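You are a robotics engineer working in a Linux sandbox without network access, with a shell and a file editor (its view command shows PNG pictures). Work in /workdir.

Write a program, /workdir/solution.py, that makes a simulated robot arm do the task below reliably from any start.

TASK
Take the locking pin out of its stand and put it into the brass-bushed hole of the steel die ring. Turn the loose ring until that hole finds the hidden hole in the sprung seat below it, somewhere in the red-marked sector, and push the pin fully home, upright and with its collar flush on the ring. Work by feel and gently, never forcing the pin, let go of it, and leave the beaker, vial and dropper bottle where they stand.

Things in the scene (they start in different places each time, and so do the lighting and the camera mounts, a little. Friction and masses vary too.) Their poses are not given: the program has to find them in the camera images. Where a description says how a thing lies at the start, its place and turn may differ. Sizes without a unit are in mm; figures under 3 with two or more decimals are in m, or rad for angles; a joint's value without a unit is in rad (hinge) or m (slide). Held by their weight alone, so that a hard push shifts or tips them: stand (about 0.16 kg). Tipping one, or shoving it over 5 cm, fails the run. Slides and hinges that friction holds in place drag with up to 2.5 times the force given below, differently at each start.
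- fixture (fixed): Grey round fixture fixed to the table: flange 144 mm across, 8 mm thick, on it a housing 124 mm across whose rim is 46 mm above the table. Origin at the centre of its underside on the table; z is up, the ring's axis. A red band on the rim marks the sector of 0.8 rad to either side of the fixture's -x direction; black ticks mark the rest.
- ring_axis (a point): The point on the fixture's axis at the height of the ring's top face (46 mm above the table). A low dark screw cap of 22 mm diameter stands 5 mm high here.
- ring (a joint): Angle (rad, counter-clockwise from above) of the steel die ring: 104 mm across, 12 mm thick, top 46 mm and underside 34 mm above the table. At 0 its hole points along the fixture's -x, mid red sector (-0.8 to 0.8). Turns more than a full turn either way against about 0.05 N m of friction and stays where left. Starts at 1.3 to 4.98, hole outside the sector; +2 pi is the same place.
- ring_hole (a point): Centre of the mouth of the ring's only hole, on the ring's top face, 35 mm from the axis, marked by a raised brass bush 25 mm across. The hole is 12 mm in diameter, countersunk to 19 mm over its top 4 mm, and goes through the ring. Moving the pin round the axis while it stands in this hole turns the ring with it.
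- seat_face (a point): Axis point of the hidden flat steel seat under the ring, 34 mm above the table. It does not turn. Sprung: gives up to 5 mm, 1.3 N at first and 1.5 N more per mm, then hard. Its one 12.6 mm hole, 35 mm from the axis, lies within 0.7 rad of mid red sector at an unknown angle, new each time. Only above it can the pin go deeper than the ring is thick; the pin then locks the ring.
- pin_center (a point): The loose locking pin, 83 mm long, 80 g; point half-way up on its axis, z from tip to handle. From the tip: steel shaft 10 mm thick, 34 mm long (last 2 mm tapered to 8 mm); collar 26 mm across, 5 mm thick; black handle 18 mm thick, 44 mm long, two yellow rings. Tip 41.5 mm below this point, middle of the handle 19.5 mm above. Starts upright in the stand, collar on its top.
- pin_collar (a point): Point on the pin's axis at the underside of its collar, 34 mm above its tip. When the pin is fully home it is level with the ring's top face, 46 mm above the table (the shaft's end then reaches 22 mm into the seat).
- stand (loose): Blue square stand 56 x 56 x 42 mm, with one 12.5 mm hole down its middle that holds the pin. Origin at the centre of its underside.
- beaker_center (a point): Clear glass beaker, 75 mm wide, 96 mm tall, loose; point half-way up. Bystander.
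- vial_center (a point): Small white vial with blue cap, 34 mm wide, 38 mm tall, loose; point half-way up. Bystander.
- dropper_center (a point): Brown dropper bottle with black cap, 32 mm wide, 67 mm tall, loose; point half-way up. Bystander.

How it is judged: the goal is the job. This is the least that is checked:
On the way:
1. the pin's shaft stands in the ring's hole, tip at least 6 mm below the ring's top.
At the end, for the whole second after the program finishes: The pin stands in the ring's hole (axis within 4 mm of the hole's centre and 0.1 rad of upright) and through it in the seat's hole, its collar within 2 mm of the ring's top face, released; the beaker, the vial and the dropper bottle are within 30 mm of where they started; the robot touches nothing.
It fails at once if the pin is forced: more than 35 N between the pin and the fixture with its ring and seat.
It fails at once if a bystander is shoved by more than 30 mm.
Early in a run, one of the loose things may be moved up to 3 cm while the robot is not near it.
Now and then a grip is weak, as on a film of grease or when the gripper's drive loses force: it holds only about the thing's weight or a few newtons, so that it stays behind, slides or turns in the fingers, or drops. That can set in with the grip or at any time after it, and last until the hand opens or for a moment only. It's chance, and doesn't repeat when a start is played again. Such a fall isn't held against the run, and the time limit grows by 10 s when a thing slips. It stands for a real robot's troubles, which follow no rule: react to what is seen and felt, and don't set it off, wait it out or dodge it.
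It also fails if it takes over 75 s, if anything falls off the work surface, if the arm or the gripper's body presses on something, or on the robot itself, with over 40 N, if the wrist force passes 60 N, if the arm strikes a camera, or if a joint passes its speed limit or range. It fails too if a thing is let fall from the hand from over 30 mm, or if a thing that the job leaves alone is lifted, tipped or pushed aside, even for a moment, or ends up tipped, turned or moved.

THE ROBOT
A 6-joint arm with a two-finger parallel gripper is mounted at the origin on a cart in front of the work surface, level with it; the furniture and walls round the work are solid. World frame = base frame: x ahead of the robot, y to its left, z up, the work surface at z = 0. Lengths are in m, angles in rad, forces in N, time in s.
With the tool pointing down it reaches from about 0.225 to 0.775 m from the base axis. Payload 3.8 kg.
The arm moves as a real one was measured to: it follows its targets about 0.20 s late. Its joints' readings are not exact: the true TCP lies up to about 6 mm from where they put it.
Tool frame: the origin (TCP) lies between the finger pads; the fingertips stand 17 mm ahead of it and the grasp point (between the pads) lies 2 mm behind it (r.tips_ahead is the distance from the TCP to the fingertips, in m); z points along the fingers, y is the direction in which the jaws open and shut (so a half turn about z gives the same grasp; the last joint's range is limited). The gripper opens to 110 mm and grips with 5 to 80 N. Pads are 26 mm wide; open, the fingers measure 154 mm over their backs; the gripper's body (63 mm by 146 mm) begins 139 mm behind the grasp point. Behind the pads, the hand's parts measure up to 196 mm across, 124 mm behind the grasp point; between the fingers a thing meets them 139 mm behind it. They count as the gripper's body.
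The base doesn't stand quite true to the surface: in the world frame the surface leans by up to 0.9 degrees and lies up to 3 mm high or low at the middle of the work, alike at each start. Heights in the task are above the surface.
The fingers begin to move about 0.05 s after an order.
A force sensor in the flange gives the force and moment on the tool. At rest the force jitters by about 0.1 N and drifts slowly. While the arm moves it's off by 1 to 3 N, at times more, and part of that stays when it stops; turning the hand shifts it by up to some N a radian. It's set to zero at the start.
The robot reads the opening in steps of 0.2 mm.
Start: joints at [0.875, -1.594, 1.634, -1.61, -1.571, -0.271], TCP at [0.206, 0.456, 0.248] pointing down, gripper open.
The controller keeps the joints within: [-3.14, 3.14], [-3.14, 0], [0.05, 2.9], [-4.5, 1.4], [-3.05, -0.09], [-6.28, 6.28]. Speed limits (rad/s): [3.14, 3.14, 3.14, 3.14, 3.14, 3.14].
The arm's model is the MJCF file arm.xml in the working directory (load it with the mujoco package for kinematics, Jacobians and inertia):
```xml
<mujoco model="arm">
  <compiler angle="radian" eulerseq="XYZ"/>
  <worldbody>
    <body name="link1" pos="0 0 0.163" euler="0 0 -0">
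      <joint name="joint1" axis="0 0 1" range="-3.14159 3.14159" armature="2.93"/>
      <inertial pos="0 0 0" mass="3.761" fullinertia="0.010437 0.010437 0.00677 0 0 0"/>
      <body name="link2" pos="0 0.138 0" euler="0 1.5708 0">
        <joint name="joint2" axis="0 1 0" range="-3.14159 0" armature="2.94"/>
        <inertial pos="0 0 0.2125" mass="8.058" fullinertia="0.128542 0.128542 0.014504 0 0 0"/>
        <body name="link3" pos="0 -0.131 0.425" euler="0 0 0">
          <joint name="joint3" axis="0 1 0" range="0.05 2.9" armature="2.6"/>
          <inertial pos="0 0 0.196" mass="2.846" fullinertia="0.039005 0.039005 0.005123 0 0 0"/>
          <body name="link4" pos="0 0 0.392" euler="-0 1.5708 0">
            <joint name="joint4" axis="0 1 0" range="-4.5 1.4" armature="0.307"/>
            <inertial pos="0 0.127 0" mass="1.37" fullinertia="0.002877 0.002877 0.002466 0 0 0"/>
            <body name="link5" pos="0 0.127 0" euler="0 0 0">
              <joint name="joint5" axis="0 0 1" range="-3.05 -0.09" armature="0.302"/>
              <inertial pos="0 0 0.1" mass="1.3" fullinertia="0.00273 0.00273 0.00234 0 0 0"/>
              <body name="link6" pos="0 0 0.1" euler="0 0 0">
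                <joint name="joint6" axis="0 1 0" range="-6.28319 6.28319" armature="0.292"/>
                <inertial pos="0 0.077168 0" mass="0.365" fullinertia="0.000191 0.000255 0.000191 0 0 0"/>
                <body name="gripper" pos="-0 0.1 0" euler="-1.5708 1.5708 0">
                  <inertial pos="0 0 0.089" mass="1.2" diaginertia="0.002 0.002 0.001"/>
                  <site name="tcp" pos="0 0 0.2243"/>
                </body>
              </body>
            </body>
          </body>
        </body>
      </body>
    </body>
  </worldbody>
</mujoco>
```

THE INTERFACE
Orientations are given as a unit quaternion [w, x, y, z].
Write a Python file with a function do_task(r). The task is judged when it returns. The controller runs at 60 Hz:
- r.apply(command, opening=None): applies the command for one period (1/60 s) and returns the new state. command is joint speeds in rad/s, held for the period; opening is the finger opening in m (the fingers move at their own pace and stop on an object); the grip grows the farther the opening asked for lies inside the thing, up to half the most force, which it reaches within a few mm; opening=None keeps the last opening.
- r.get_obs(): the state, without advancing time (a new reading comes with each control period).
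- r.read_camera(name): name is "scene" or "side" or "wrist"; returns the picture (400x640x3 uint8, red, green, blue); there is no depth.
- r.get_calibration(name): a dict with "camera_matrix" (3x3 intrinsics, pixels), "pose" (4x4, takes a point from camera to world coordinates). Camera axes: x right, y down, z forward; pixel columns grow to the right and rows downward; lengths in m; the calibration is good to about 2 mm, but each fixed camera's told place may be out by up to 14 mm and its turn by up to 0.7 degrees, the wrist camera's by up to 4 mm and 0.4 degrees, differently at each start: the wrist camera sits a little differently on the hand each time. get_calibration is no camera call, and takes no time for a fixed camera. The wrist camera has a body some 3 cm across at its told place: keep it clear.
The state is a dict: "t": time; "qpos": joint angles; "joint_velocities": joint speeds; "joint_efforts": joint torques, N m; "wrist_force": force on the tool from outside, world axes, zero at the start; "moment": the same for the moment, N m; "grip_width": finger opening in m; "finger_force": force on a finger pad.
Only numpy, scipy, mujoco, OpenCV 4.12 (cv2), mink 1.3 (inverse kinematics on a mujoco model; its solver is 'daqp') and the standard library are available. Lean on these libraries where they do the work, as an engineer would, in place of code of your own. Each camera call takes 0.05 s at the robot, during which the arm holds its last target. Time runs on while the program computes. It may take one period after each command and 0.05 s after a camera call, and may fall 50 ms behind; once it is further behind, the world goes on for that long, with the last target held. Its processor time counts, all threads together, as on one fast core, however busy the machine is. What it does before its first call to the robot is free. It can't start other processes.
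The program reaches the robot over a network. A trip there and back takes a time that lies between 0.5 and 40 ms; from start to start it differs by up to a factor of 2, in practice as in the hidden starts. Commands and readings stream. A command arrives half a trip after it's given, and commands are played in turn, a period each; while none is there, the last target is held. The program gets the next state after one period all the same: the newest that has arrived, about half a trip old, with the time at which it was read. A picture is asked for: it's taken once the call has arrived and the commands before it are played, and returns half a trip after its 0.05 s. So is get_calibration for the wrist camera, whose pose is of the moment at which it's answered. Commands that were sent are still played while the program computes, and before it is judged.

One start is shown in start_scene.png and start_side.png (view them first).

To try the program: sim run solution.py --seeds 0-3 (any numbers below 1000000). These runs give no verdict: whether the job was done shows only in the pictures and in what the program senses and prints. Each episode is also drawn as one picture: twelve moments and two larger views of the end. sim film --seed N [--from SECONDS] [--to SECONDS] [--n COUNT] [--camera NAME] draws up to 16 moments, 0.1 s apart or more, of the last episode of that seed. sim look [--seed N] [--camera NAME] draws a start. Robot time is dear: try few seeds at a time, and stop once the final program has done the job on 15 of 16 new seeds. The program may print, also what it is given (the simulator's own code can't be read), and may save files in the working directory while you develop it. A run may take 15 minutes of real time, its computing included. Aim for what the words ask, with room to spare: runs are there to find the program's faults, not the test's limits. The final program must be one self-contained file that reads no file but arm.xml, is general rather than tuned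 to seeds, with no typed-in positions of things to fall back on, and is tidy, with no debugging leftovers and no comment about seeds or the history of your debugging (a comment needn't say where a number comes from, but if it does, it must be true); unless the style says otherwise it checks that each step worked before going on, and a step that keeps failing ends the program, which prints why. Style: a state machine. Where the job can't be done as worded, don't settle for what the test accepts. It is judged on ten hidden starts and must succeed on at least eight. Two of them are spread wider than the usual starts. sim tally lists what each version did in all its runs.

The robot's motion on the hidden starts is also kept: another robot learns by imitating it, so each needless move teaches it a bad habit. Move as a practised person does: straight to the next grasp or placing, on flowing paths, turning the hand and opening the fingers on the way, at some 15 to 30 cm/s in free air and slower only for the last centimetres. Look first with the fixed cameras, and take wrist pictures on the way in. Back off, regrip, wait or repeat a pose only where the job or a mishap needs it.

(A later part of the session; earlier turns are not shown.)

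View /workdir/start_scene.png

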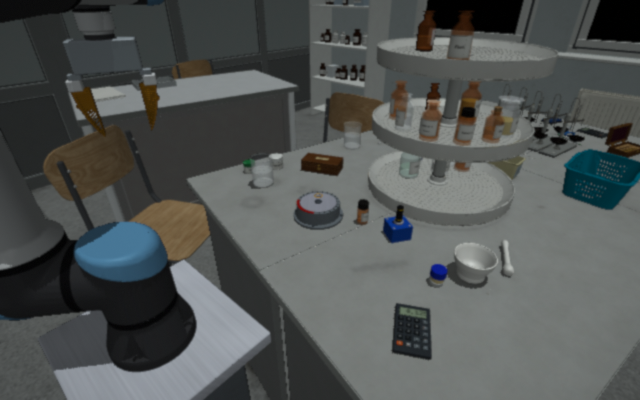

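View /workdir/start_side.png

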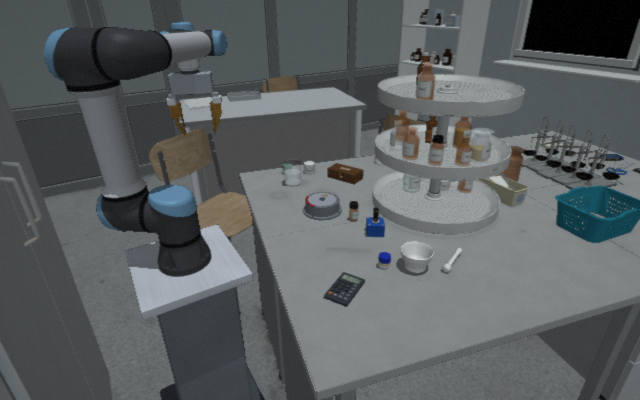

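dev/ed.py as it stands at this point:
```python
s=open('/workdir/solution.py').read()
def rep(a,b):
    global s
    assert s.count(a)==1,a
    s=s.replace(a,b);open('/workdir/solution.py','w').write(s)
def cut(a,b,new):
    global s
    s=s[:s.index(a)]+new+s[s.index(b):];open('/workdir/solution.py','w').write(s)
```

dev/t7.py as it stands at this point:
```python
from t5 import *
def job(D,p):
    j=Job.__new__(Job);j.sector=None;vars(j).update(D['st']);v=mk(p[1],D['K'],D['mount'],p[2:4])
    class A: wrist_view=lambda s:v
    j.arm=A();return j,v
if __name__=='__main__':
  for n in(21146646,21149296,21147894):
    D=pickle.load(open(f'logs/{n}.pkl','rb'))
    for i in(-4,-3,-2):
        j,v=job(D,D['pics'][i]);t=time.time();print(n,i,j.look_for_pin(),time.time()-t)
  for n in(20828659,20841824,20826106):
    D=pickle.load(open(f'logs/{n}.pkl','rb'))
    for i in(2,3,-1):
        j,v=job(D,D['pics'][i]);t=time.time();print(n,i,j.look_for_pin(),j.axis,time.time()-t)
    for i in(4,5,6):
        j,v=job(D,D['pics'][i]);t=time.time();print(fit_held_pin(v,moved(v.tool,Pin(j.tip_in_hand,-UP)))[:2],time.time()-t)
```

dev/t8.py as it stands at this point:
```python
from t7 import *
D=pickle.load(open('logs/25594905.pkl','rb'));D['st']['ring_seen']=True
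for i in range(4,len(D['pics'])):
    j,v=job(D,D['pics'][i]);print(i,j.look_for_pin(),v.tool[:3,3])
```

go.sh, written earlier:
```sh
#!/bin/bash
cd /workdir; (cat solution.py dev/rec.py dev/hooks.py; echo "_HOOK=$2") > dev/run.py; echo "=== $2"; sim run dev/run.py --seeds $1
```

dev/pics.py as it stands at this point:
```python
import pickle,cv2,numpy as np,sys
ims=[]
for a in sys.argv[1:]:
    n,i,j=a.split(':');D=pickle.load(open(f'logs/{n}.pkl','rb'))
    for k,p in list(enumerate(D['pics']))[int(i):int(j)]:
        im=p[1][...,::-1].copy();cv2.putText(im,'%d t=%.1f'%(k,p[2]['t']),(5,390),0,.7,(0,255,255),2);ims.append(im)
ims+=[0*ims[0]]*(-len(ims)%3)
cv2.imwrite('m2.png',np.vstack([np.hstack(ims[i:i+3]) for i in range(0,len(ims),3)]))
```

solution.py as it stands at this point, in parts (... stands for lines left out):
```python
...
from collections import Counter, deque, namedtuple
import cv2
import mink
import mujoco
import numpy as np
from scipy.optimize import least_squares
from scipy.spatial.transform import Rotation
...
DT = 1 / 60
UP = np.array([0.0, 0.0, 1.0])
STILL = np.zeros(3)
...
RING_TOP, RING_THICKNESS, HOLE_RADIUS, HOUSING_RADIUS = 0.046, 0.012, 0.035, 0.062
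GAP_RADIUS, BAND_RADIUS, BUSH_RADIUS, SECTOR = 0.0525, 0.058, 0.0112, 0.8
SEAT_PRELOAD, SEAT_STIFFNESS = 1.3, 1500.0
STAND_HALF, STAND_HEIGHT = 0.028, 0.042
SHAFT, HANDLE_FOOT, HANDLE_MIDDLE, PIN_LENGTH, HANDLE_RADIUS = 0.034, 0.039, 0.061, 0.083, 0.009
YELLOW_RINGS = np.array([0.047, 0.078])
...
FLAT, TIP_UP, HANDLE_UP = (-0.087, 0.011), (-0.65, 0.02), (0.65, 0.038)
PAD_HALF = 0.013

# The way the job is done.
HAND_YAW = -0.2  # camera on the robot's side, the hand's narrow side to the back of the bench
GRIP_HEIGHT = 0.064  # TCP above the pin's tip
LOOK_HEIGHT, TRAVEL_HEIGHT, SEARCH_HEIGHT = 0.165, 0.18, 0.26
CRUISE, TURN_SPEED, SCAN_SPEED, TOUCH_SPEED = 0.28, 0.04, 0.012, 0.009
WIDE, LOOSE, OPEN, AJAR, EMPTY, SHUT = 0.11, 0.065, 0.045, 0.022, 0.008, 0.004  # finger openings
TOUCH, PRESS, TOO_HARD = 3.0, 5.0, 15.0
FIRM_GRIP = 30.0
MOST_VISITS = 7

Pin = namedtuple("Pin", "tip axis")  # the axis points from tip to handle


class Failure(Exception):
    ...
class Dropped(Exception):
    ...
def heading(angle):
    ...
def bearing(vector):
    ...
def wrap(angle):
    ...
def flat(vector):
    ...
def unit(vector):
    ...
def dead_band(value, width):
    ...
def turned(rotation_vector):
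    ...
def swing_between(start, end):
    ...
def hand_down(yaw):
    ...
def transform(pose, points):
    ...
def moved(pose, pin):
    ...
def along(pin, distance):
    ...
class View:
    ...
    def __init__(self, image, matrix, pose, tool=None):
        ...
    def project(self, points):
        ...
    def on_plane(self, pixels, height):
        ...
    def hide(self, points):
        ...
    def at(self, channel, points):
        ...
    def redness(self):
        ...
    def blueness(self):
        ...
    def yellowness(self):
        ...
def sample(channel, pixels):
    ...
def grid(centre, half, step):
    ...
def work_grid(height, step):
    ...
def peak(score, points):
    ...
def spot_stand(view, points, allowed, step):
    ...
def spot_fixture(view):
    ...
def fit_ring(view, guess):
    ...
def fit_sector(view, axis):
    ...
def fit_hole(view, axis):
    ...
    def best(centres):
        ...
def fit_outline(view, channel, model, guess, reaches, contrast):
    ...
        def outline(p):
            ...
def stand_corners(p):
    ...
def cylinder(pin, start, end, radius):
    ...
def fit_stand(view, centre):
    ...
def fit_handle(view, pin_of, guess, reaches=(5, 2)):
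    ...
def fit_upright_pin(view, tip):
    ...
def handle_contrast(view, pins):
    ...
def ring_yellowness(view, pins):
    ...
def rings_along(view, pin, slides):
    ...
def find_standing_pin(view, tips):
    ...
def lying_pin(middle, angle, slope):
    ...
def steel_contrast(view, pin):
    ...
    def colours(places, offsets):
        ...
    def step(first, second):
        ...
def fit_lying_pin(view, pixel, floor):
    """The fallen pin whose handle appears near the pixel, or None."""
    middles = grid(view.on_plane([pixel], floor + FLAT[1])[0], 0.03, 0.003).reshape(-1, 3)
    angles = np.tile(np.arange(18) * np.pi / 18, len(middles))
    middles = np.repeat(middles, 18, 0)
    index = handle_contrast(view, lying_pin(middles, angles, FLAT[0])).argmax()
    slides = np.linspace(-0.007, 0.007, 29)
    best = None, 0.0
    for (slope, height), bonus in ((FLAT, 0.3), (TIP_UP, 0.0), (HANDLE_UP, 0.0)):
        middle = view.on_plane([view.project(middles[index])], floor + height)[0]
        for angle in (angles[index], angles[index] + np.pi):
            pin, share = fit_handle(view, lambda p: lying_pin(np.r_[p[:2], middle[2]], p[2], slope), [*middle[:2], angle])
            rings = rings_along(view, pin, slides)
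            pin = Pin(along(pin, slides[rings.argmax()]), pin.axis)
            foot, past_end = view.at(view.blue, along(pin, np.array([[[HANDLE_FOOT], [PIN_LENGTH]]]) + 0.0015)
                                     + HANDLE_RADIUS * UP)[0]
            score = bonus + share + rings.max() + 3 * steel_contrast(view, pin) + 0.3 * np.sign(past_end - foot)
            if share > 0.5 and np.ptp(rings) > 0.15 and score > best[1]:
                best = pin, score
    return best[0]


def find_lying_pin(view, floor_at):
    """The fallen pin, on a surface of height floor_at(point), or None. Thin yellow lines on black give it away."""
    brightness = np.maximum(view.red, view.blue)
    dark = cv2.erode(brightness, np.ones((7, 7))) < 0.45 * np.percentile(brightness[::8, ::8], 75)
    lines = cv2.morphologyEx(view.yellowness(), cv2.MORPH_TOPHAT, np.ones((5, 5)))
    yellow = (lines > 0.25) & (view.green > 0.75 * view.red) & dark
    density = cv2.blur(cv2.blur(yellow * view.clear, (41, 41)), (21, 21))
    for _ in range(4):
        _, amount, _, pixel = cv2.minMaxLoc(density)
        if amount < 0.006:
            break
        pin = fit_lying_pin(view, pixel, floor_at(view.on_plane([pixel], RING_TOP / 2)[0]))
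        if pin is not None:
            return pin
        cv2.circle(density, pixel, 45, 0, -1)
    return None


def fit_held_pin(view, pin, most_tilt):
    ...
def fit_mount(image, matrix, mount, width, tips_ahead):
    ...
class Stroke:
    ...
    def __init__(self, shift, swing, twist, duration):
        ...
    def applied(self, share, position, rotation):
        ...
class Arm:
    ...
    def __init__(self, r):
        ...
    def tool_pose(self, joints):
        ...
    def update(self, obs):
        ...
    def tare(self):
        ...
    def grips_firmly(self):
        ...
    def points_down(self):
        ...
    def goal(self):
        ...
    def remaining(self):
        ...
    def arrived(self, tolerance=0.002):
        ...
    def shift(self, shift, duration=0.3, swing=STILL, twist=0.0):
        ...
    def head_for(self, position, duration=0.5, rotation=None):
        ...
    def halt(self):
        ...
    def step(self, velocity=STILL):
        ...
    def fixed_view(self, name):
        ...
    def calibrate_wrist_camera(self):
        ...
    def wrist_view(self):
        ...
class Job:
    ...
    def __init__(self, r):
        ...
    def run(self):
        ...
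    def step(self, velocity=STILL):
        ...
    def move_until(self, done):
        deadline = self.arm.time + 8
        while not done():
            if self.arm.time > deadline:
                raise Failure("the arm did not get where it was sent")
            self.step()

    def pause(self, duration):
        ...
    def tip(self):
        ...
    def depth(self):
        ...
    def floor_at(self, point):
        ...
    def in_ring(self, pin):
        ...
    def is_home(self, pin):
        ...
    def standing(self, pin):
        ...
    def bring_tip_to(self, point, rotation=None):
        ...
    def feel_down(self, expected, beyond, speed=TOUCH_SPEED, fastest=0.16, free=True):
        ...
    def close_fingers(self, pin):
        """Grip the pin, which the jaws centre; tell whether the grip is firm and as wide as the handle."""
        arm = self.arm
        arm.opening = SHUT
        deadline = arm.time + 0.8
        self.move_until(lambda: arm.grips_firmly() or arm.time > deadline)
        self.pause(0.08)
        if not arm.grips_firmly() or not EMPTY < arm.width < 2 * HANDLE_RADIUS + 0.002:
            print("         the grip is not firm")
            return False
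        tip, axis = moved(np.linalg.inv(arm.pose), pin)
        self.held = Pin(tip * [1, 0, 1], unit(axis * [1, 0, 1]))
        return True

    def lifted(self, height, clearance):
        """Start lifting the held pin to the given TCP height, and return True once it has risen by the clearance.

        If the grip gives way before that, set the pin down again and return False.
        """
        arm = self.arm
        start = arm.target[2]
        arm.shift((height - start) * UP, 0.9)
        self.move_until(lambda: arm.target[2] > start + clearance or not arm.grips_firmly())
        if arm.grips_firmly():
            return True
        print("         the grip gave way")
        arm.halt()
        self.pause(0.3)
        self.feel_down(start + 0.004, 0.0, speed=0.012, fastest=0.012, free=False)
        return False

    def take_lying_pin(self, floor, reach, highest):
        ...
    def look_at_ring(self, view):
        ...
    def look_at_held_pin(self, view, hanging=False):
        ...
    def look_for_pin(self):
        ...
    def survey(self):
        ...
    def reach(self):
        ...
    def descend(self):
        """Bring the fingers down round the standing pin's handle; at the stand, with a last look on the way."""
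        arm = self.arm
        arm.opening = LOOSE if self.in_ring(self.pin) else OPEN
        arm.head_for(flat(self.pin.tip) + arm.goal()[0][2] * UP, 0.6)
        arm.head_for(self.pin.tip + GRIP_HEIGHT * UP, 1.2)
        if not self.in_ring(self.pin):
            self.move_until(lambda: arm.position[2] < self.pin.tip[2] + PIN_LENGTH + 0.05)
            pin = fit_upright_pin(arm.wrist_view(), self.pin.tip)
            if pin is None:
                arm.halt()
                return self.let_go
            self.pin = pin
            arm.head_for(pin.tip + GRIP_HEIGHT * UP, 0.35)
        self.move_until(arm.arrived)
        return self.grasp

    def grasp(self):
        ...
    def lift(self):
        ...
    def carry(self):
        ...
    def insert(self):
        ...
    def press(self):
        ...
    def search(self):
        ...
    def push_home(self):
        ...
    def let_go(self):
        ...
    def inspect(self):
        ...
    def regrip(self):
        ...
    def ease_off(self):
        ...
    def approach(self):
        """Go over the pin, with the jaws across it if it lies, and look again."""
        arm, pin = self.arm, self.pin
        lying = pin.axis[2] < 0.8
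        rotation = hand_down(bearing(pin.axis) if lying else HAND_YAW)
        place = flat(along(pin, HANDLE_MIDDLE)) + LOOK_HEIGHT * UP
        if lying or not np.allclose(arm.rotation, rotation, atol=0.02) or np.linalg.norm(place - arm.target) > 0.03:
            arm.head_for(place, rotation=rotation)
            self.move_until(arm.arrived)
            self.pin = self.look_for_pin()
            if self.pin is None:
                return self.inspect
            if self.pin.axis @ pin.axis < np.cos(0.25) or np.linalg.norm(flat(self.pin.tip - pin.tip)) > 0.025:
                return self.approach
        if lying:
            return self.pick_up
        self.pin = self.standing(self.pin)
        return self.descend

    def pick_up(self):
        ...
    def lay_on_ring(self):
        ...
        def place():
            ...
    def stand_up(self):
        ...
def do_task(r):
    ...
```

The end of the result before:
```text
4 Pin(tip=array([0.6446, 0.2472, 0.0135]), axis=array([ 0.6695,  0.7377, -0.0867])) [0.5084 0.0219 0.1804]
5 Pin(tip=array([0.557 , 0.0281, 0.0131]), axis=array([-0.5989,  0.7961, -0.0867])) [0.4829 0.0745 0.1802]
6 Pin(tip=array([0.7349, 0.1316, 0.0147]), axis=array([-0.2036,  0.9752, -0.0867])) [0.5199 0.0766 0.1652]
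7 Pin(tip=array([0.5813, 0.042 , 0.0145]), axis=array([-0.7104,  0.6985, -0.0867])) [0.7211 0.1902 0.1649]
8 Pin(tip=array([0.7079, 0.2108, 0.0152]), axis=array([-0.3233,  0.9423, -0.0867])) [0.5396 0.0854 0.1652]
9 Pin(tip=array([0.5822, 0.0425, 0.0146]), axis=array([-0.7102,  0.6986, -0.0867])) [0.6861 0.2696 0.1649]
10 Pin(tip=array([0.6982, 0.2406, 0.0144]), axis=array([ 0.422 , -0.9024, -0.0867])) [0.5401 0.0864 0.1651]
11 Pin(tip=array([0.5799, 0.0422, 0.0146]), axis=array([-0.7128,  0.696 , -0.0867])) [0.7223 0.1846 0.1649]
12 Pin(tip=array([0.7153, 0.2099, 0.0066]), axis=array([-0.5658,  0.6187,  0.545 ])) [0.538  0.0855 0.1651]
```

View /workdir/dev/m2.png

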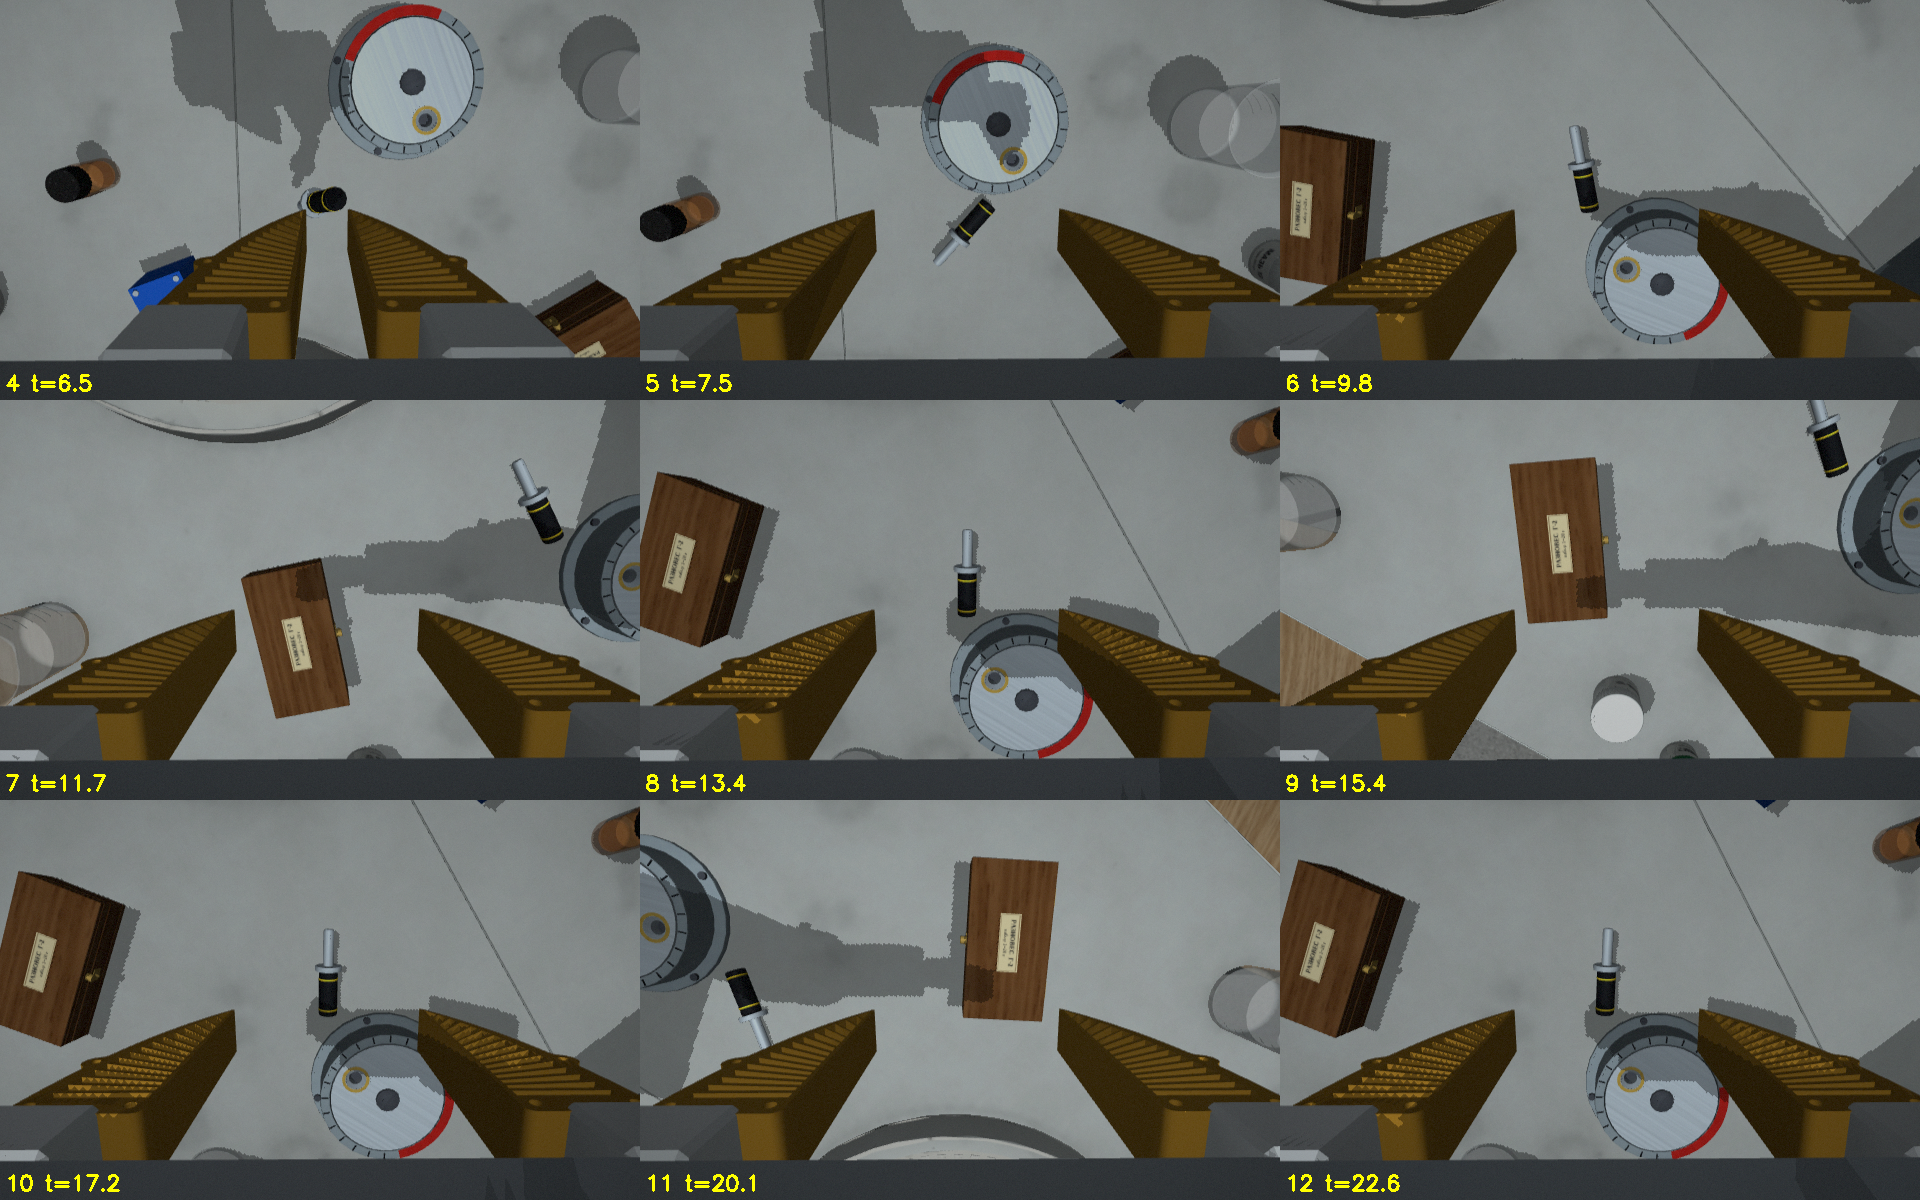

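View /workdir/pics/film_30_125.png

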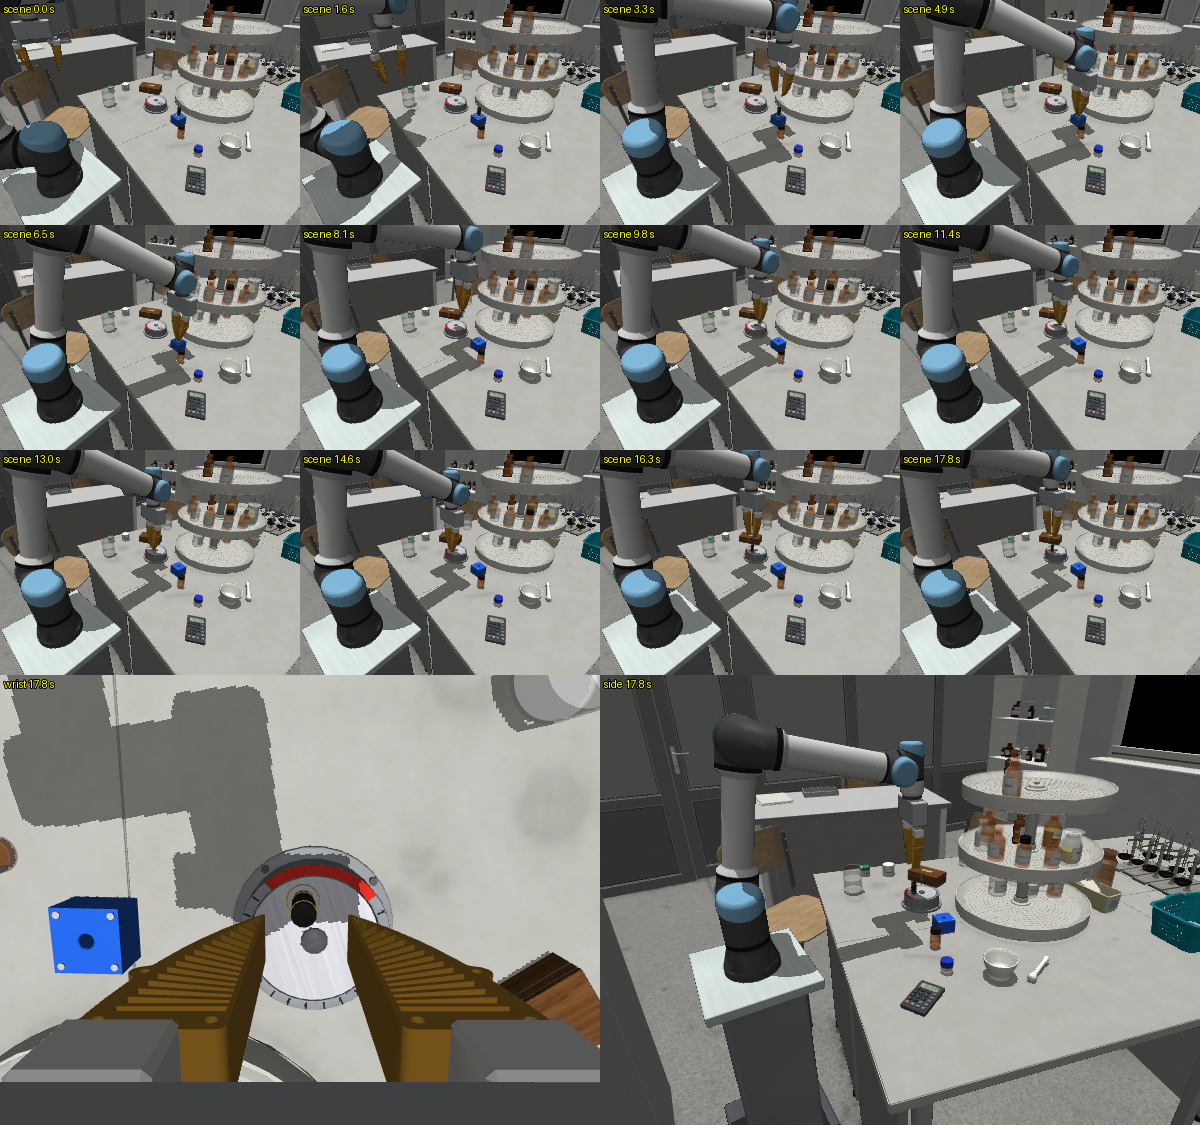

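```bash
cd /workdir/dev; python - <<'E'
from ed import *
rep('''    """The fallen pin whose handle appears near the pixel, or None."""''','''    """The fallen pin whose handle appears near the pixel, or None, and a score of how well it fits."""''')
rep('''            if share > 0.5 and np.ptp(rings) > 0.15 and score > best[1]:
                best = pin, score
    return best[0]
''','''            if share > 0.5 and rings.max() > 0.2 and np.median(rings) < 0.25 * rings.max() and score > best[1]:
                best = pin, score
    return best
''')
rep('''    for _ in range(4):
        _, amount''','''    fits = [(None, 0.0)]
    for _ in range(4):
        _, amount''')
rep('''        pin = fit_lying_pin(view, pixel, floor_at(view.on_plane([pixel], RING_TOP / 2)[0]))
        if pin is not None:
            return pin
        cv2.circle(density, pixel, 45, 0, -1)
    return None
''','''        fits.append(fit_lying_pin(view, pixel, floor_at(view.on_plane([pixel], RING_TOP / 2)[0])))
        cv2.circle(density, pixel, 45, 0, -1)
    return max(fits, key=lambda fit: fit[1])[0]
''')
rep('''            arm.head_for(place, rotation=rotation)
            self.move_until(arm.arrived)
''','''            arm.opening = LOOSE
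            arm.head_for(place, rotation=rotation)
            self.move_until(arm.arrived)
''')
rep('''        deadline = self.arm.time + 8
        while not done():
            if self.arm.time > deadline:
                raise Failure("the arm did not get where it was sent")
            self.step()
''','''        arm = self.arm
        deadline = arm.time + 8
        while not done():
            if arm.time > deadline:
                raise Failure("the arm did not get where it was sent")
            if np.linalg.norm(arm.forces[-1] - arm.forces[0]) > COLLISION:
                arm.halt()
                self.pause(0.3)
                raise Failure("the hand ran into something")
            self.step()
''')
rep("TOUCH, PRESS, TOO_HARD = 3.0, 5.0, 15.0","TOUCH, PRESS, TOO_HARD, COLLISION = 3.0, 5.0, 15.0, 28.0")
E
cat > t8.py <<'E'
from t7 import *
for n,I in((25594905,range(5,13)),(22300671,(4,5,6,7)),(22481839,(12,13,14,16)),(22032633,(6,7,8,10,14,15)),(21146646,(-4,)),(21149296,(-3,)),(21147894,(-2,))):
  D=pickle.load(open(f'logs/{n}.pkl','rb'));D['st']['ring_seen']=False
  for i in I:
    j,v=job(D,D['pics'][i]);t=time.time();print(n,i,j.look_for_pin(),round(time.time()-t,2))
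E
python t8.py; ./go.sh 107 "drop('carry',.9,.25)"; ./go.sh 120 "drop('carry',.45,.25)"; awk 'length>120{print FILENAME": "FNR}' ../solution.py; sed -n '/^class Job/,$p' ../solution.py
```

```text
25594905 5 Pin(tip=array([0.557 , 0.0281, 0.0131]), axis=array([-0.5989,  0.7961, -0.0867])) 0.54
25594905 6 Pin(tip=array([0.5777, 0.0434, 0.0154]), axis=array([-0.6996,  0.7093, -0.0867])) 0.72
25594905 7 Pin(tip=array([0.5776, 0.0414, 0.0081]), axis=array([-0.7107,  0.6982, -0.0867])) 0.74
25594905 8 Pin(tip=array([0.5788, 0.0438, 0.0151]), axis=array([-0.7076,  0.7013, -0.0867])) 0.74
25594905 9 Pin(tip=array([0.5791, 0.0402, 0.0082]), axis=array([-0.7093,  0.6995, -0.0867])) 0.71
25594905 10 Pin(tip=array([0.5786, 0.0439, 0.015 ]), axis=array([-0.7067,  0.7022, -0.0867])) 0.79
25594905 11 Pin(tip=array([0.5769, 0.0398, 0.0082]), axis=array([-0.7137,  0.695 , -0.0867])) 0.71
25594905 12 Pin(tip=array([0.5784, 0.0441, 0.015 ]), axis=array([-0.7051,  0.7037, -0.0867])) 0.68
22300671 4 Pin(tip=array([ 0.4114, -0.1029,  0.0157]), axis=array([ 0.1642,  0.9826, -0.0867])) 0.64
22300671 5 Pin(tip=array([ 0.4122, -0.1028,  0.0101]), axis=array([ 0.1663,  0.9823, -0.0867])) 0.37
22300671 6 Pin(tip=array([ 0.4125, -0.1036,  0.0097]), axis=array([ 0.1653,  0.9824, -0.0867])) 0.51
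22300671 7 Pin(tip=array([ 0.412 , -0.103 ,  0.0101]), axis=array([ 0.1694,  0.9817, -0.0867])) 0.32
22481839 12 None 0.3
22481839 13 Pin(tip=array([0.6757, 0.1231, 0.0497]), axis=array([ 0.8363,  0.0606, -0.545 ])) 0.24
22481839 14 None 0.41
22481839 16 None 0.22
22032633 6 Pin(tip=array([0.2665, 0.2009, 0.0126]), axis=array([ 0.9838, -0.157 , -0.0867])) 0.38
22032633 7 Pin(tip=array([0.2684, 0.2005, 0.013 ]), axis=array([ 0.9842, -0.1541, -0.0867])) 0.42
22032633 8 Pin(tip=array([0.2673, 0.2005, 0.014 ]), axis=array([ 0.9849, -0.1501, -0.0867])) 0.8
22032633 10 Pin(tip=array([0.2657, 0.1994, 0.0148]), axis=array([ 0.9848, -0.1506, -0.0867])) 0.3
22032633 14 Pin(tip=array([0.3748, 0.209 , 0.0594]), axis=array([ 0.5936, -0.8   , -0.0867])) 0.46
22032633 15 Pin(tip=array([0.451 , 0.1065, 0.0601]), axis=array([-0.5916,  0.8016, -0.0867])) 0.6
21146646 -4 Pin(tip=array([0.5261, 0.0098, 0.0115]), axis=array([-0.1116,  0.99  , -0.0867])) 0.27
21149296 -3 Pin(tip=array([ 0.5028, -0.1897,  0.0076]), axis=array([ 0.466 ,  0.8805, -0.0867])) 0.27
21147894 -2 Pin(tip=array([ 0.4693, -0.0999,  0.012 ]), axis=array([ 0.1604,  0.9832, -0.0867])) 0.44
=== drop('carry',.9,.25)
seed 107: ran (71.67 s, 2.71 s of it while the program computed)
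  peaks (forces smoothed over 0.04 s; joint_speed as a share of its limit): {'wrist_N': 13.87, 'joint_speed': 0.58}
  printed:
      0.0 s  survey
      0.0 s  reach
      3.2 s  descend
      4.6 s  grasp
      4.8 s  lift
      5.3 s  carry
             the pin slipped out of the fingers
      6.6 s  let_go
      7.5 s  inspect
      7.5 s  approach
      9.9 s  approach
     11.0 s  approach
     13.2 s  approach
     14.6 s  approach
     17.4 s  pick_up
     21.2 s  lay_on_ring
     24.9 s  stand_up
     31.2 s  carry
     31.8 s  insert
     35.1 s  ease_off
     35.9 s  regrip
     36.1 s  grasp
             the grip is not firm
     37.0 s  let_go
     37.9 s  inspect
     40.1 s  approach
     41.8 s  pick_up
     45.2 s  lay_on_ring
     50.4 s  stand_up
     56.8 s  carry
             the pin's tip is 2 mm off in the fingers
     57.4 s  insert
     59.5 s  press
     60.4 s  search
     67.8 s  push_home
     69.1 s  let_go
     70.1 s  inspect
     70.2 s  done: the pin is home
    dev/logs/25896064.pkl
seed 107 drawn, picture: /workdir/pics/film_34_107.png
1 run
=== drop('carry',.45,.25)
seed 120: stopped at 75.00 s: out of time (75.0 s, 1.0 s of it while the program computed)
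  peaks (forces smoothed over 0.04 s; joint_speed as a share of its limit): {'wrist_N': 12.94, 'joint_speed': 0.59}
  printed:
      0.0 s  survey
      0.0 s  reach
      3.4 s  descend
      4.8 s  grasp
      5.1 s  lift
      5.5 s  carry
             the pin slipped out of the fingers
      6.4 s  let_go
      7.2 s  inspect
      7.3 s  approach
      9.3 s  pick_up
     16.5 s  lay_on_ring
     20.1 s  stand_up
     26.4 s  carry
     27.1 s  insert
     30.9 s  ease_off
     31.7 s  regrip
     31.9 s  grasp
             the grip is not firm
     32.8 s  let_go
     33.7 s  inspect
     33.8 s  approach
     36.3 s  pick_up
     39.5 s  lay_on_ring
     43.6 s  stand_up
     49.9 s  carry
             the pin's tip is 3 mm off in the fingers
     50.6 s  insert
     52.6 s  press
     53.0 s  search
             the pin's tip is 8 mm off in the fingers
     56.1 s  ease_off
     56.8 s  regrip
     57.0 s  grasp
     57.3 s  press
     57.7 s  search
     58.1 s  push_home
     58.7 s  ease_off
             the pin's tip is 10 mm off in the fingers
     59.4 s  regrip
     59.6 s  grasp
     59.9 s  press
     60.3 s  search
     60.9 s  push_home
     61.5 s  ease_off
             the pin's tip is 10 mm off in the fingers
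     62.2 s  regrip
     62.4 s  grasp
     62.7 s  press
     63.1 s  search
             the pin's tip is 10 mm off in the fingers
     70.6 s  ease_off
     71.4 s  regrip
     71.6 s  grasp
     71.8 s  press
     72.3 s  search
seed 120 drawn, picture: /workdir/pics/film_35_120.png
1 run
../solution.py: 111
../solution.py: 415
../solution.py: 607
../solution.py: 766
../solution.py: 799
../solution.py: 1123
class Job:
    """The state machine. Each state does its step, checks it and returns the next state."""

    def __init__(self, r):
        self.arm = Arm(r)
        self.stand = None  # centre of the stand's underside
        self.axis = None  # the ring's axis, on its top face
        self.hole = None  # the mouth of the ring's hole
        self.sector = None  # bearing of the middle of the red sector
        self.ring_seen = False  # whether the wrist camera has measured the axis
        self.pin = None  # the pin in the world, as last seen
        self.held = None  # the pin in the tool frame, while it is held
        self.way = 1  # the sense in which the ring is being turned

    def run(self):
        state, visits = self.survey, Counter()
        while state is not None:
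            name = state.__name__
            visits[name] += 1
            if visits[name] > MOST_VISITS:
                raise Failure(f"'{name}' was tried {MOST_VISITS} times and the pin is still not home")
            print(f"{self.arm.time:5.1f} s  {name}")
            try:
                state = state()
            except Dropped:
                print("         the pin slipped out of the fingers")
                self.held, self.arm.strokes = None, []
                state = self.let_go
        print(f"{self.arm.time:5.1f} s  done: the pin is home")

    # -- helpers

    def step(self, velocity=STILL):
        self.arm.step(velocity)
        if self.held is not None and self.arm.width < EMPTY:
            raise Dropped

    def move_until(self, done):
        arm = self.arm
        deadline = arm.time + 8
        while not done():
            if arm.time > deadline:
                raise Failure("the arm did not get where it was sent")
            if np.linalg.norm(arm.forces[-1] - arm.forces[0]) > COLLISION:
                arm.halt()
                self.pause(0.3)
                raise Failure("the hand ran into something")
            self.step()

    def pause(self, duration):
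        for _ in range(round(duration / DT)):
            self.step()

    def tip(self):
        return transform(self.arm.pose, self.held.tip)

    def depth(self):
        """How far the held pin's tip is below the ring's top face."""
        return self.axis[2] - self.tip()[2]

    def floor_at(self, point):
        """Height of the surface on which a pin lies at the given point."""
        to_axis, to_stand = (np.linalg.norm(flat(point - thing)) for thing in (self.axis, self.stand))
        if to_axis < HOUSING_RADIUS:
            return self.axis[2]
        return self.axis[2] - RING_TOP if self.ring_seen and to_axis < to_stand else self.stand[2]

    def in_ring(self, pin):
        return pin.axis[2] > 0.8 and np.linalg.norm(flat(pin.tip - self.axis)) < HOUSING_RADIUS

    def is_home(self, pin):
        return self.in_ring(pin) and self.axis[2] - pin.tip[2] > SHAFT - 0.008 and pin.axis[2] > np.cos(0.1)

    def standing(self, pin):
        """The upright pin, resting on the seat or in the stand, whose handle is where the given pin's is."""
        height = self.axis[2] - RING_THICKNESS if self.in_ring(pin) else self.stand[2] + STAND_HEIGHT - SHAFT
        return Pin(flat(along(pin, HANDLE_MIDDLE)) + height * UP, UP)

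    def bring_tip_to(self, point, rotation=None):
        """Head for the pose in which the held pin is upright with its tip at the point."""
        rotation = self.arm.goal()[1] if rotation is None else rotation
        rotation = turned(swing_between(rotation @ self.held.axis, UP)) @ rotation
        self.arm.head_for(point - rotation @ self.held.tip, rotation=rotation)

    def feel_down(self, expected, beyond, speed=TOUCH_SPEED, fastest=0.16, free=True):
        """Lower the hand, giving way sideways, until it touches something; tell whether it did.

        The hand slows to the given speed above the TCP height at which a touch is expected, and gives up the given
        distance beyond it. If it starts out free of everything, the force reading is zeroed on the way.
        """
        arm, now = self.arm, 0.0
        for _ in range(round(8 / DT)):
            above = arm.position[2] - expected
            if free and above > 0.005:
                arm.bias += 0.1 * arm.force
            if arm.force[2] > (2 * TOUCH if free and above > 0.005 else TOUCH):
                arm.halt()
                return True
            if above < -beyond:
                break
            wanted = np.clip(5 * (arm.target[2] - expected - 0.001), speed, fastest)
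            now = min(wanted, now + 0.6 * DT)
            self.step(-now * UP + (above < 0.005 or not free) * 0.0012 * dead_band(flat(arm.force), 1.5))
        return False

    def close_fingers(self, pin):
        """Grip the pin, which the jaws centre; tell whether the grip is firm and as wide as the handle."""
        arm = self.arm
        arm.opening = SHUT
        deadline = arm.time + 0.8
        self.move_until(lambda: arm.grips_firmly() or arm.time > deadline)
        self.pause(0.08)
        if not arm.grips_firmly() or not EMPTY < arm.width < 2 * HANDLE_RADIUS + 0.002:
            print("         the grip is not firm")
            return False
        tip, axis = moved(np.linalg.inv(arm.pose), pin)
        self.held = Pin(tip * [1, 0, 1], unit(axis * [1, 0, 1]))
        return True

    def lifted(self, height, clearance):
        """Start lifting the held pin to the given TCP height, and return True once it has risen by the clearance.

        If the grip gives way before that, set the pin down again and return False.
        """
        arm = self.arm
        start = arm.target[2]
        arm.shift((height - start) * UP, 0.9)
        self.move_until(lambda: arm.target[2] > start + clearance or not arm.grips_firmly())
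        if arm.grips_firmly():
            return True
        print("         the grip gave way")
        arm.halt()
        self.pause(0.3)
        self.feel_down(start + 0.004, 0.0, speed=0.012, fastest=0.012, free=False)
        return False

    def take_lying_pin(self, floor, reach, highest):
        """Feel for the floor with fingers that reach so far below the TCP, grip the lying pin and start to lift it.

        The hand goes slowly from the given height on, below which the fingers might meet something else.
        Tells whether the pin came up.
        """
        arm = self.arm
        arm.tare()
        if not self.feel_down(highest + reach, highest - floor + 0.008, speed=0.012):
            return False
        middle = flat(along(self.pin, HANDLE_MIDDLE)) + (arm.position[2] - reach + FLAT[1]) * UP
        place = arm.position + 0.002 * UP
        for _ in range(3):
            arm.head_for(place, 0.3)
            self.pause(0.5)
            if self.close_fingers(lying_pin(middle, bearing(self.pin.axis), FLAT[0])) and self.lifted(LOOK_HEIGHT, 0.06):
                return True
            if arm.width < EMPTY:
                break
            self.held, arm.opening = None, AJAR + 0.004
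        return False

    def look_at_ring(self, view):
        """Update the ring's axis, hole and sector from a wrist picture; tell whether the hole was seen."""
        axis = fit_ring(view, self.axis)
        if axis is not None:
            self.hole, self.axis, self.ring_seen = self.hole + axis - self.axis, axis, True
        if not self.ring_seen:
            return False
        hole, sector = fit_hole(view, self.axis), fit_sector(view, self.axis)
        self.hole = self.hole if hole is None else hole
        self.sector = self.sector if sector is None else sector
        return hole is not None

    def look_at_held_pin(self, view, hanging=False):
        """Tell whether the pin has shifted in the fingers, note where it is, and mask it in the picture.

        Seen from above, a tilt shows well, but a shift sideways looks like a slide, so only a long slide is believed.
        Seen from the side, in a leaning hand, a slide shows well and a tilt does not.
        """
        expected = moved(view.tool, self.held)
        from_above = self.arm.points_down()
        slide, tilt, pin = fit_held_pin(view, expected, 0.5 if from_above else 0.0) or (0.0, 0.0, expected)
        if from_above and slide < (0.008 if hanging else 0.016):
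            pin = Pin(view.on_plane([view.project(pin.tip)], expected.tip[2])[0], pin.axis)
        tolerance = (0.006 if from_above else 0.002) + (0.0 if hanging else 0.005)
        shifted = abs(slide) > tolerance or abs(tilt) > 0.045
        if shifted:
            print(f"         the pin's tip is {1000 * np.linalg.norm(pin.tip - expected.tip):.0f} mm off in the fingers")
            self.held = moved(np.linalg.inv(view.tool), pin)
        view.hide(cylinder(moved(view.tool, self.held), SHAFT - 0.01, PIN_LENGTH, 0.0145))
        return shifted

    def look_for_pin(self):
        """The loose pin, from a wrist picture: in the ring, in the stand or lying; or None."""
        view = self.arm.wrist_view()
        self.look_at_ring(view)
        circle = self.axis + HOLE_RADIUS * heading(np.arange(60) * np.pi / 30)
        tips = np.vstack([circle - RING_THICKNESS * UP, circle - SHAFT * UP, self.stand + (STAND_HEIGHT - SHAFT) * UP])
        return find_standing_pin(view, tips) or find_lying_pin(view, self.floor_at)

    # -- the usual states

    def survey(self):
        """Find the fixture and the stand roughly, with the fixed cameras."""
        fixture = None
        for name in ("scene", "side"):
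            view = self.arm.fixed_view(name)
            fixture = fixture or spot_fixture(view)
            if self.stand is None:
                self.stand = spot_stand(view, *work_grid(STAND_HEIGHT / 2, 0.004), 0.004)
            if fixture is not None and self.stand is not None:
                self.axis, self.hole = fixture
< truncated lines 348-350 >
...e stand")

    def reach(self):
        """Go over the stand, and find it and the pin with the wrist camera on the way in."""
        arm = self.arm
        arm.head_for(flat(self.stand) + TRAVEL_HEIGHT * UP, rotation=hand_down(HAND_YAW))
        for distance in (0.045, 0.01, 0.002):
            self.move_until(lambda: arm.remaining() < distance)
            view = arm.wrist_view()
            centre = spot_stand(view, grid(flat(self.stand) + 0.03 * UP, 0.09, 0.003), True, 0.003)
            if centre is None:
                continue
            stand = fit_stand(view, centre)
            self.stand = flat(centre) if stand is None else stand
            self.pin = None if stand is None else fit_upright_pin(view, stand + (STAND_HEIGHT - SHAFT) * UP)
            if self.pin is not None:
                return self.descend
            arm.head_for(flat(self.stand) + TRAVEL_HEIGHT * UP)
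        raise Failure("the wrist camera does not show the pin in its stand")

    def descend(self):
        """Bring the fingers down round the standing pin's handle; at the stand, with a last look on the way."""
        arm = self.arm
        arm.opening = LOOSE if self.in_ring(self.pin) else OPEN
        arm.head_for(flat(self.pin.tip) + arm.goal()[0][2] * UP, 0.6)
        arm.head_for(self.pin.tip + GRIP_HEIGHT * UP, 1.2)
        if not self.in_ring(self.pin):
            self.move_until(lambda: arm.position[2] < self.pin.tip[2] + PIN_LENGTH + 0.05)
            pin = fit_upright_pin(arm.wrist_view(), self.pin.tip)
            if pin is None:
                arm.halt()
                return self.let_go
            self.pin = pin
            arm.head_for(pin.tip + GRIP_HEIGHT * UP, 0.35)
        self.move_until(arm.arrived)
        return self.grasp

    def grasp(self):
        """Grip the standing pin. In the ring it may lean, so there the jaws close slowly, to stand it up."""
        arm = self.arm
        while self.in_ring(self.pin) and arm.opening > AJAR + 0.006:
            arm.opening -= 0.07 * DT
            self.step()
        arm.tare()
        if not self.close_fingers(self.pin):
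            arm.opening = AJAR + 0.006
            return self.regrip if arm.width > EMPTY else self.let_go
        if not self.in_ring(self.pin):
            return self.lift
        if self.look_at_held_pin(arm.wrist_view()):
            self.bring_tip_to(self.tip())
            self.move_until(lambda: arm.arrived(0.0005))
        return self.press

    def lift(self):
        """Draw the pin straight up, until it must be out of the stand."""
        if self.lifted(TRAVEL_HEIGHT, SHAFT + 0.018):
            return self.carry
        self.arm.opening = AJAR
        return self.regrip

    def carry(self):
        """Carry the pin over the ring's hole, finding the hole and the red sector on the way in."""
        arm = self.arm
        height = (TRAVEL_HEIGHT - GRIP_HEIGHT) * UP
        self.bring_tip_to(flat(self.hole) + height)
        for distance in (0.09, 0.022, 0.01, 0.002, 0.002):
            self.move_until(lambda: arm.remaining() < distance and (distance > 0.005 or arm.arrived()))
            view = arm.wrist_view()
            self.look_at_held_pin(view, hanging=True)
            seen = self.look_at_ring(view) and self.sector is not None
            if seen or distance > 0.05 or not arm.points_down():
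                self.bring_tip_to(flat(self.hole) + height)
            else:
                self.bring_tip_to(flat(self.axis) + 1.4 * HOLE_RADIUS * heading(HAND_YAW) + height)
            if seen and distance < 0.05 and arm.remaining() < 0.03:
                return self.insert
        raise Failure("the wrist camera does not show the ring's hole and the red sector")

    def insert(self):
        """Lower the pin into the ring's hole; the countersink may guide it."""
        arm = self.arm
        mouth = self.hole[2] - (arm.goal()[1] @ self.held.tip)[2]
        arm.tare()
        for attempt in range(5):
            if not self.feel_down(mouth, 0.006, free=attempt == 0):
                return self.press
            self.pause(0.2)
        before = arm.force[2]
        arm.shift(-0.0007 * UP)
        self.pause(0.6)
        if arm.force[2] < before + 2.5:  # as soft as the seat: the pin is in, but has slid down in the fingers
            return self.ease_off
        print("         the pin does not enter the hole")
        view = arm.wrist_view()
        self.look_at_held_pin(view, hanging=True)
        tip = view.on_plane([view.project(self.tip())], self.axis[2])[0]  # it rests on the ring's face
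        self.held = Pin(transform(np.linalg.inv(view.tool), tip), self.held.axis)
        arm.shift((TRAVEL_HEIGHT - arm.target[2]) * UP)
        self.move_until(lambda: arm.remaining() < 0.02)
        return self.carry

    def press(self):
        """Go on down to the sprung seat and load it lightly."""
        arm = self.arm
        seat = arm.position[2] + self.depth() - RING_THICKNESS
        for beyond in (0.002, 0.008):
            touched = self.feel_down(seat, beyond, speed=0.014, fastest=0.02, free=False)
            if not arm.grips_firmly():
                return self.ease_off
            if touched:
                break
        else:
            return self.push_home
        for _ in range(2):
            arm.shift(-max(0.0, PRESS - arm.force[2]) / SEAT_STIFFNESS * UP, 0.1)
            self.pause(0.25)
            if arm.force[2] > PRESS - 1:
                break
        felt = RING_THICKNESS + (np.clip(arm.force[2], TOUCH, 8) - SEAT_PRELOAD) / SEAT_STIFFNESS
        self.held = Pin(along(self.held, self.depth() - felt), self.held.axis)
        return self.search

    def search(self):
        """Turn the ring with the pin: briskly to the red sector, then slowly through it until the seat springs up."""
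        arm = self.arm
        offset = flat(arm.target + arm.rotation @ self.held.tip - self.axis)
        angle, radius = wrap(bearing(offset) - self.sector), np.linalg.norm(offset)
        if abs(angle) > SECTOR:
            self.way = -np.sign(angle)
        speed, rise, passes, looked = 0.0, 0.0, 0, arm.time
        load, drag, usual_drag = arm.force[2], 0.0, 0.0
        while True:
            outward = unit(flat(self.tip() - self.axis))
            self.hole = self.axis + HOLE_RADIUS * outward
            resistance = -self.way * arm.force @ np.cross(UP, outward)
            if not arm.grips_firmly() or np.linalg.norm(arm.force) > TOO_HARD:
                return self.ease_off
            if arm.force[2] < max(load - 2.5, 1.0) or resistance > 10:
                return self.push_home if abs(angle) < SECTOR + 0.15 else self.ease_off
            slack = usual_drag > 1.5 and resistance < 0.6 * usual_drag or arm.force[2] < 0.6 * PRESS
            if slack and arm.time > looked + 0.12:
                if self.look_at_held_pin(arm.wrist_view()):
                    return self.ease_off
                looked, usual_drag = arm.time, 0.9 * usual_drag
            if self.way * angle > SECTOR + 0.15:
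                self.way, speed, drag, usual_drag, passes = -self.way, 0.0, 0.0, 0.0, passes + 1
                if passes == 2:
                    print("         the seat's hole was not felt")
                    return self.ease_off
            load += 2 * DT * (arm.force[2] - load)
            drag += 6 * DT * (resistance - drag)
            usual_drag = max(usual_drag, drag)
            to_sector = (-self.way * angle - SECTOR) * HOLE_RADIUS
            speed = min(speed + 0.1 * DT, np.clip(SCAN_SPEED + 2.5 * to_sector, SCAN_SPEED, TURN_SPEED))
            before = radius * heading(self.sector + angle) + rise * UP
            angle += self.way * speed * DT / radius
            radius += 0.001 * dead_band(arm.force @ outward, 1.5) * DT
            rise = np.clip(rise + 0.0004 * (arm.force[2] - PRESS) * DT, -0.0015, 0.0015)
            self.step((radius * heading(self.sector + angle) + rise * UP - before) / DT)

    def push_home(self):
        """Push the pin into the seat until its collar is felt on the ring."""
        arm = self.arm
        flush = arm.position[2] + self.depth() - SHAFT
        for _ in range(3):
            touched = self.feel_down(flush, 0.004, speed=0.005, fastest=0.02, free=False)
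            self.pause(0.15)
            if not touched or self.depth() > SHAFT - 0.003:
                return self.let_go
        return self.ease_off

    def let_go(self):
        """Open the fingers and rise clear of the pin."""
        arm = self.arm
        self.held, arm.opening = None, OPEN if arm.target[2] < LOOK_HEIGHT - 0.02 else WIDE
        deadline = arm.time + 0.6
        self.move_until(lambda: arm.width > 0.03 or arm.time > deadline)
        arm.shift(max(0.0, LOOK_HEIGHT - arm.goal()[0][2]) * UP, 0.7)
        self.move_until(lambda: arm.arrived(0.005))
        return self.inspect

    def inspect(self):
        """See where the pin is, from here or else from higher up, and go on from there."""
        arm = self.arm
        pin = self.look_for_pin()
        for place in (arm.target, self.axis, self.stand, (self.axis + self.stand) / 2):
            if pin is not None:
                break
            arm.opening = WIDE
            arm.head_for(flat(place) + SEARCH_HEIGHT * UP, rotation=hand_down(HAND_YAW))
            self.move_until(lambda: arm.arrived(0.005))
            pin = self.look_for_pin()
        if pin is None:
            raise Failure("the pin is nowhere to be seen")
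        self.pin = pin
        return None if self.is_home(pin) else self.approach

    # -- the states that follow a mishap

    def regrip(self):
        """Let the fingers part, and set them at the right height on the standing pin, to grip it afresh."""
        arm = self.arm
        self.held = None
        self.pause(0.2)
        if arm.points_down():
            arm.head_for(self.pin.tip + GRIP_HEIGHT * UP, 0.1)
        self.move_until(arm.arrived)
        return self.grasp

    def ease_off(self):
        """Stand the pin upright on the seat and unload it: a leaning pin would topple, a loaded seat toss it out."""
        arm = self.arm
        arm.halt()
        self.pause(0.25)
        for turn_hand in (False, True):
            self.look_at_held_pin(arm.wrist_view())
            lean = flat(arm.rotation @ self.held.axis)
            if np.linalg.norm(lean) < 0.045:
                break
            if turn_hand:  # the pin did not swing back in the fingers, so the grip holds again
                self.bring_tip_to(self.tip())
            else:
                arm.shift(-GRIP_HEIGHT * lean, 0.7)
            most = max(np.linalg.norm(flat(arm.force)) + 1, 6)
            self.move_until(lambda: arm.arrived(0.0005) or np.linalg.norm(flat(arm.force)) > most)
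            arm.halt()
            self.pause(0.2)
        if self.depth() > SHAFT - 0.006:
            return self.let_go
        arm.shift(np.clip(arm.force[2] - SEAT_PRELOAD / 2, 0, 7) / SEAT_STIFFNESS * UP)
        for _ in range(round(0.45 / DT)):
            self.step(0.002 * dead_band(flat(arm.force), 1.0))
        place = arm.position if arm.points_down() else self.tip()
        self.pin = Pin(flat(place) + (self.axis[2] - RING_THICKNESS) * UP, UP)
        arm.opening = AJAR  # so close to the handle that the fingers still guide it
        return self.regrip

    def approach(self):
        """Go over the pin, with the jaws across it if it lies, and look again."""
        arm, pin = self.arm, self.pin
        lying = pin.axis[2] < 0.8
        rotation = hand_down(bearing(pin.axis) if lying else HAND_YAW)
        place = flat(along(pin, HANDLE_MIDDLE)) + LOOK_HEIGHT * UP
        if lying or not np.allclose(arm.rotation, rotation, atol=0.02) or np.linalg.norm(place - arm.target) > 0.03:
            arm.opening = LOOSE
            arm.head_for(place, rotation=rotation)
            self.move_until(arm.arrived)
            self.pin = self.look_for_pin()
            if self.pin is None:
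                return self.inspect
            if self.pin.axis @ pin.axis < np.cos(0.25) or np.linalg.norm(flat(self.pin.tip - pin.tip)) > 0.025:
                return self.approach
        if lying:
            return self.pick_up
        self.pin = self.standing(self.pin)
        return self.descend

    def pick_up(self):
        """Take the lying pin by its handle, from above."""
        arm = self.arm
        middle = along(self.pin, HANDLE_MIDDLE)
        arm.opening = 0.036
        arm.head_for(flat(middle) + arm.target[2] * UP, rotation=hand_down(bearing(self.pin.axis)))
        floor = highest = self.floor_at(middle)
        if np.linalg.norm(flat(middle - self.stand)) < STAND_HALF + 0.04:
            highest = self.stand[2] + STAND_HEIGHT
        if np.linalg.norm(flat(middle - self.axis)) < HOUSING_RADIUS + 0.04:
            highest = self.axis[2]
        return self.lay_on_ring if self.take_lying_pin(floor, arm.r.tips_ahead, highest) else self.let_go

    def lay_on_ring(self):
        """Lay the pin on the ring, beside the cap, with its handle to the robot's left, where there is room to lean."""
        arm = self.arm
        left = bearing(self.axis) + 1.85

        def place():
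            aside = 0.028 * heading(left + np.pi / 2)
            on_hole = abs((self.hole - self.axis - aside) @ unit(aside)) < 0.012
            return flat(self.axis + (-aside if on_hole else aside) + 0.014 * heading(left))

        arm.head_for(place() + LOOK_HEIGHT * UP, rotation=hand_down(left))
        self.move_until(lambda: arm.arrived(0.005))
        view = arm.wrist_view()
        view.hide(cylinder(moved(view.tool, self.held), 0, PIN_LENGTH, 0.0145))
        self.look_at_ring(view)
        arm.head_for(place() + arm.target[2] * UP)
        arm.tare()
        if not self.feel_down(self.axis[2] + arm.r.tips_ahead + 0.006, 0.014):
            raise Failure("the ring was not felt under the pin")
        self.pause(0.15)
        self.pin, self.held = moved(arm.pose, self.held), None
        arm.opening = AJAR + 0.004
        self.pause(0.3)
        return self.stand_up

    def stand_up(self):
        """Grip the pin again with the hand leaning over its handle's end; half a turn of the wrist then stands it up."""
        arm = self.arm
        rotation = turned(np.pi / 4 * unit(np.cross(UP, self.pin.axis))) @ arm.rotation
        reach = (arm.r.tips_ahead + PAD_HALF) * np.sqrt(0.5)
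        floor = along(self.pin, HANDLE_MIDDLE)[2] - FLAT[1]
        arm.shift(0.008 * UP)
        arm.head_for(flat(along(self.pin, 0.07)) + (floor + reach + 0.008) * UP, rotation=rotation)
        self.move_until(lambda: arm.arrived(0.001))
        self.pause(0.3)
        if not self.take_lying_pin(floor, reach, floor):
            return self.let_go
        arm.shift(STILL, twist=-np.pi * np.sign(arm.commanded.q[5]))
        self.move_until(lambda: not arm.strokes)
        return self.carry


def do_task(r):
    try:
        Job(r).run()
    except Failure as failure:
        print(f"stopped: {failure}")
```

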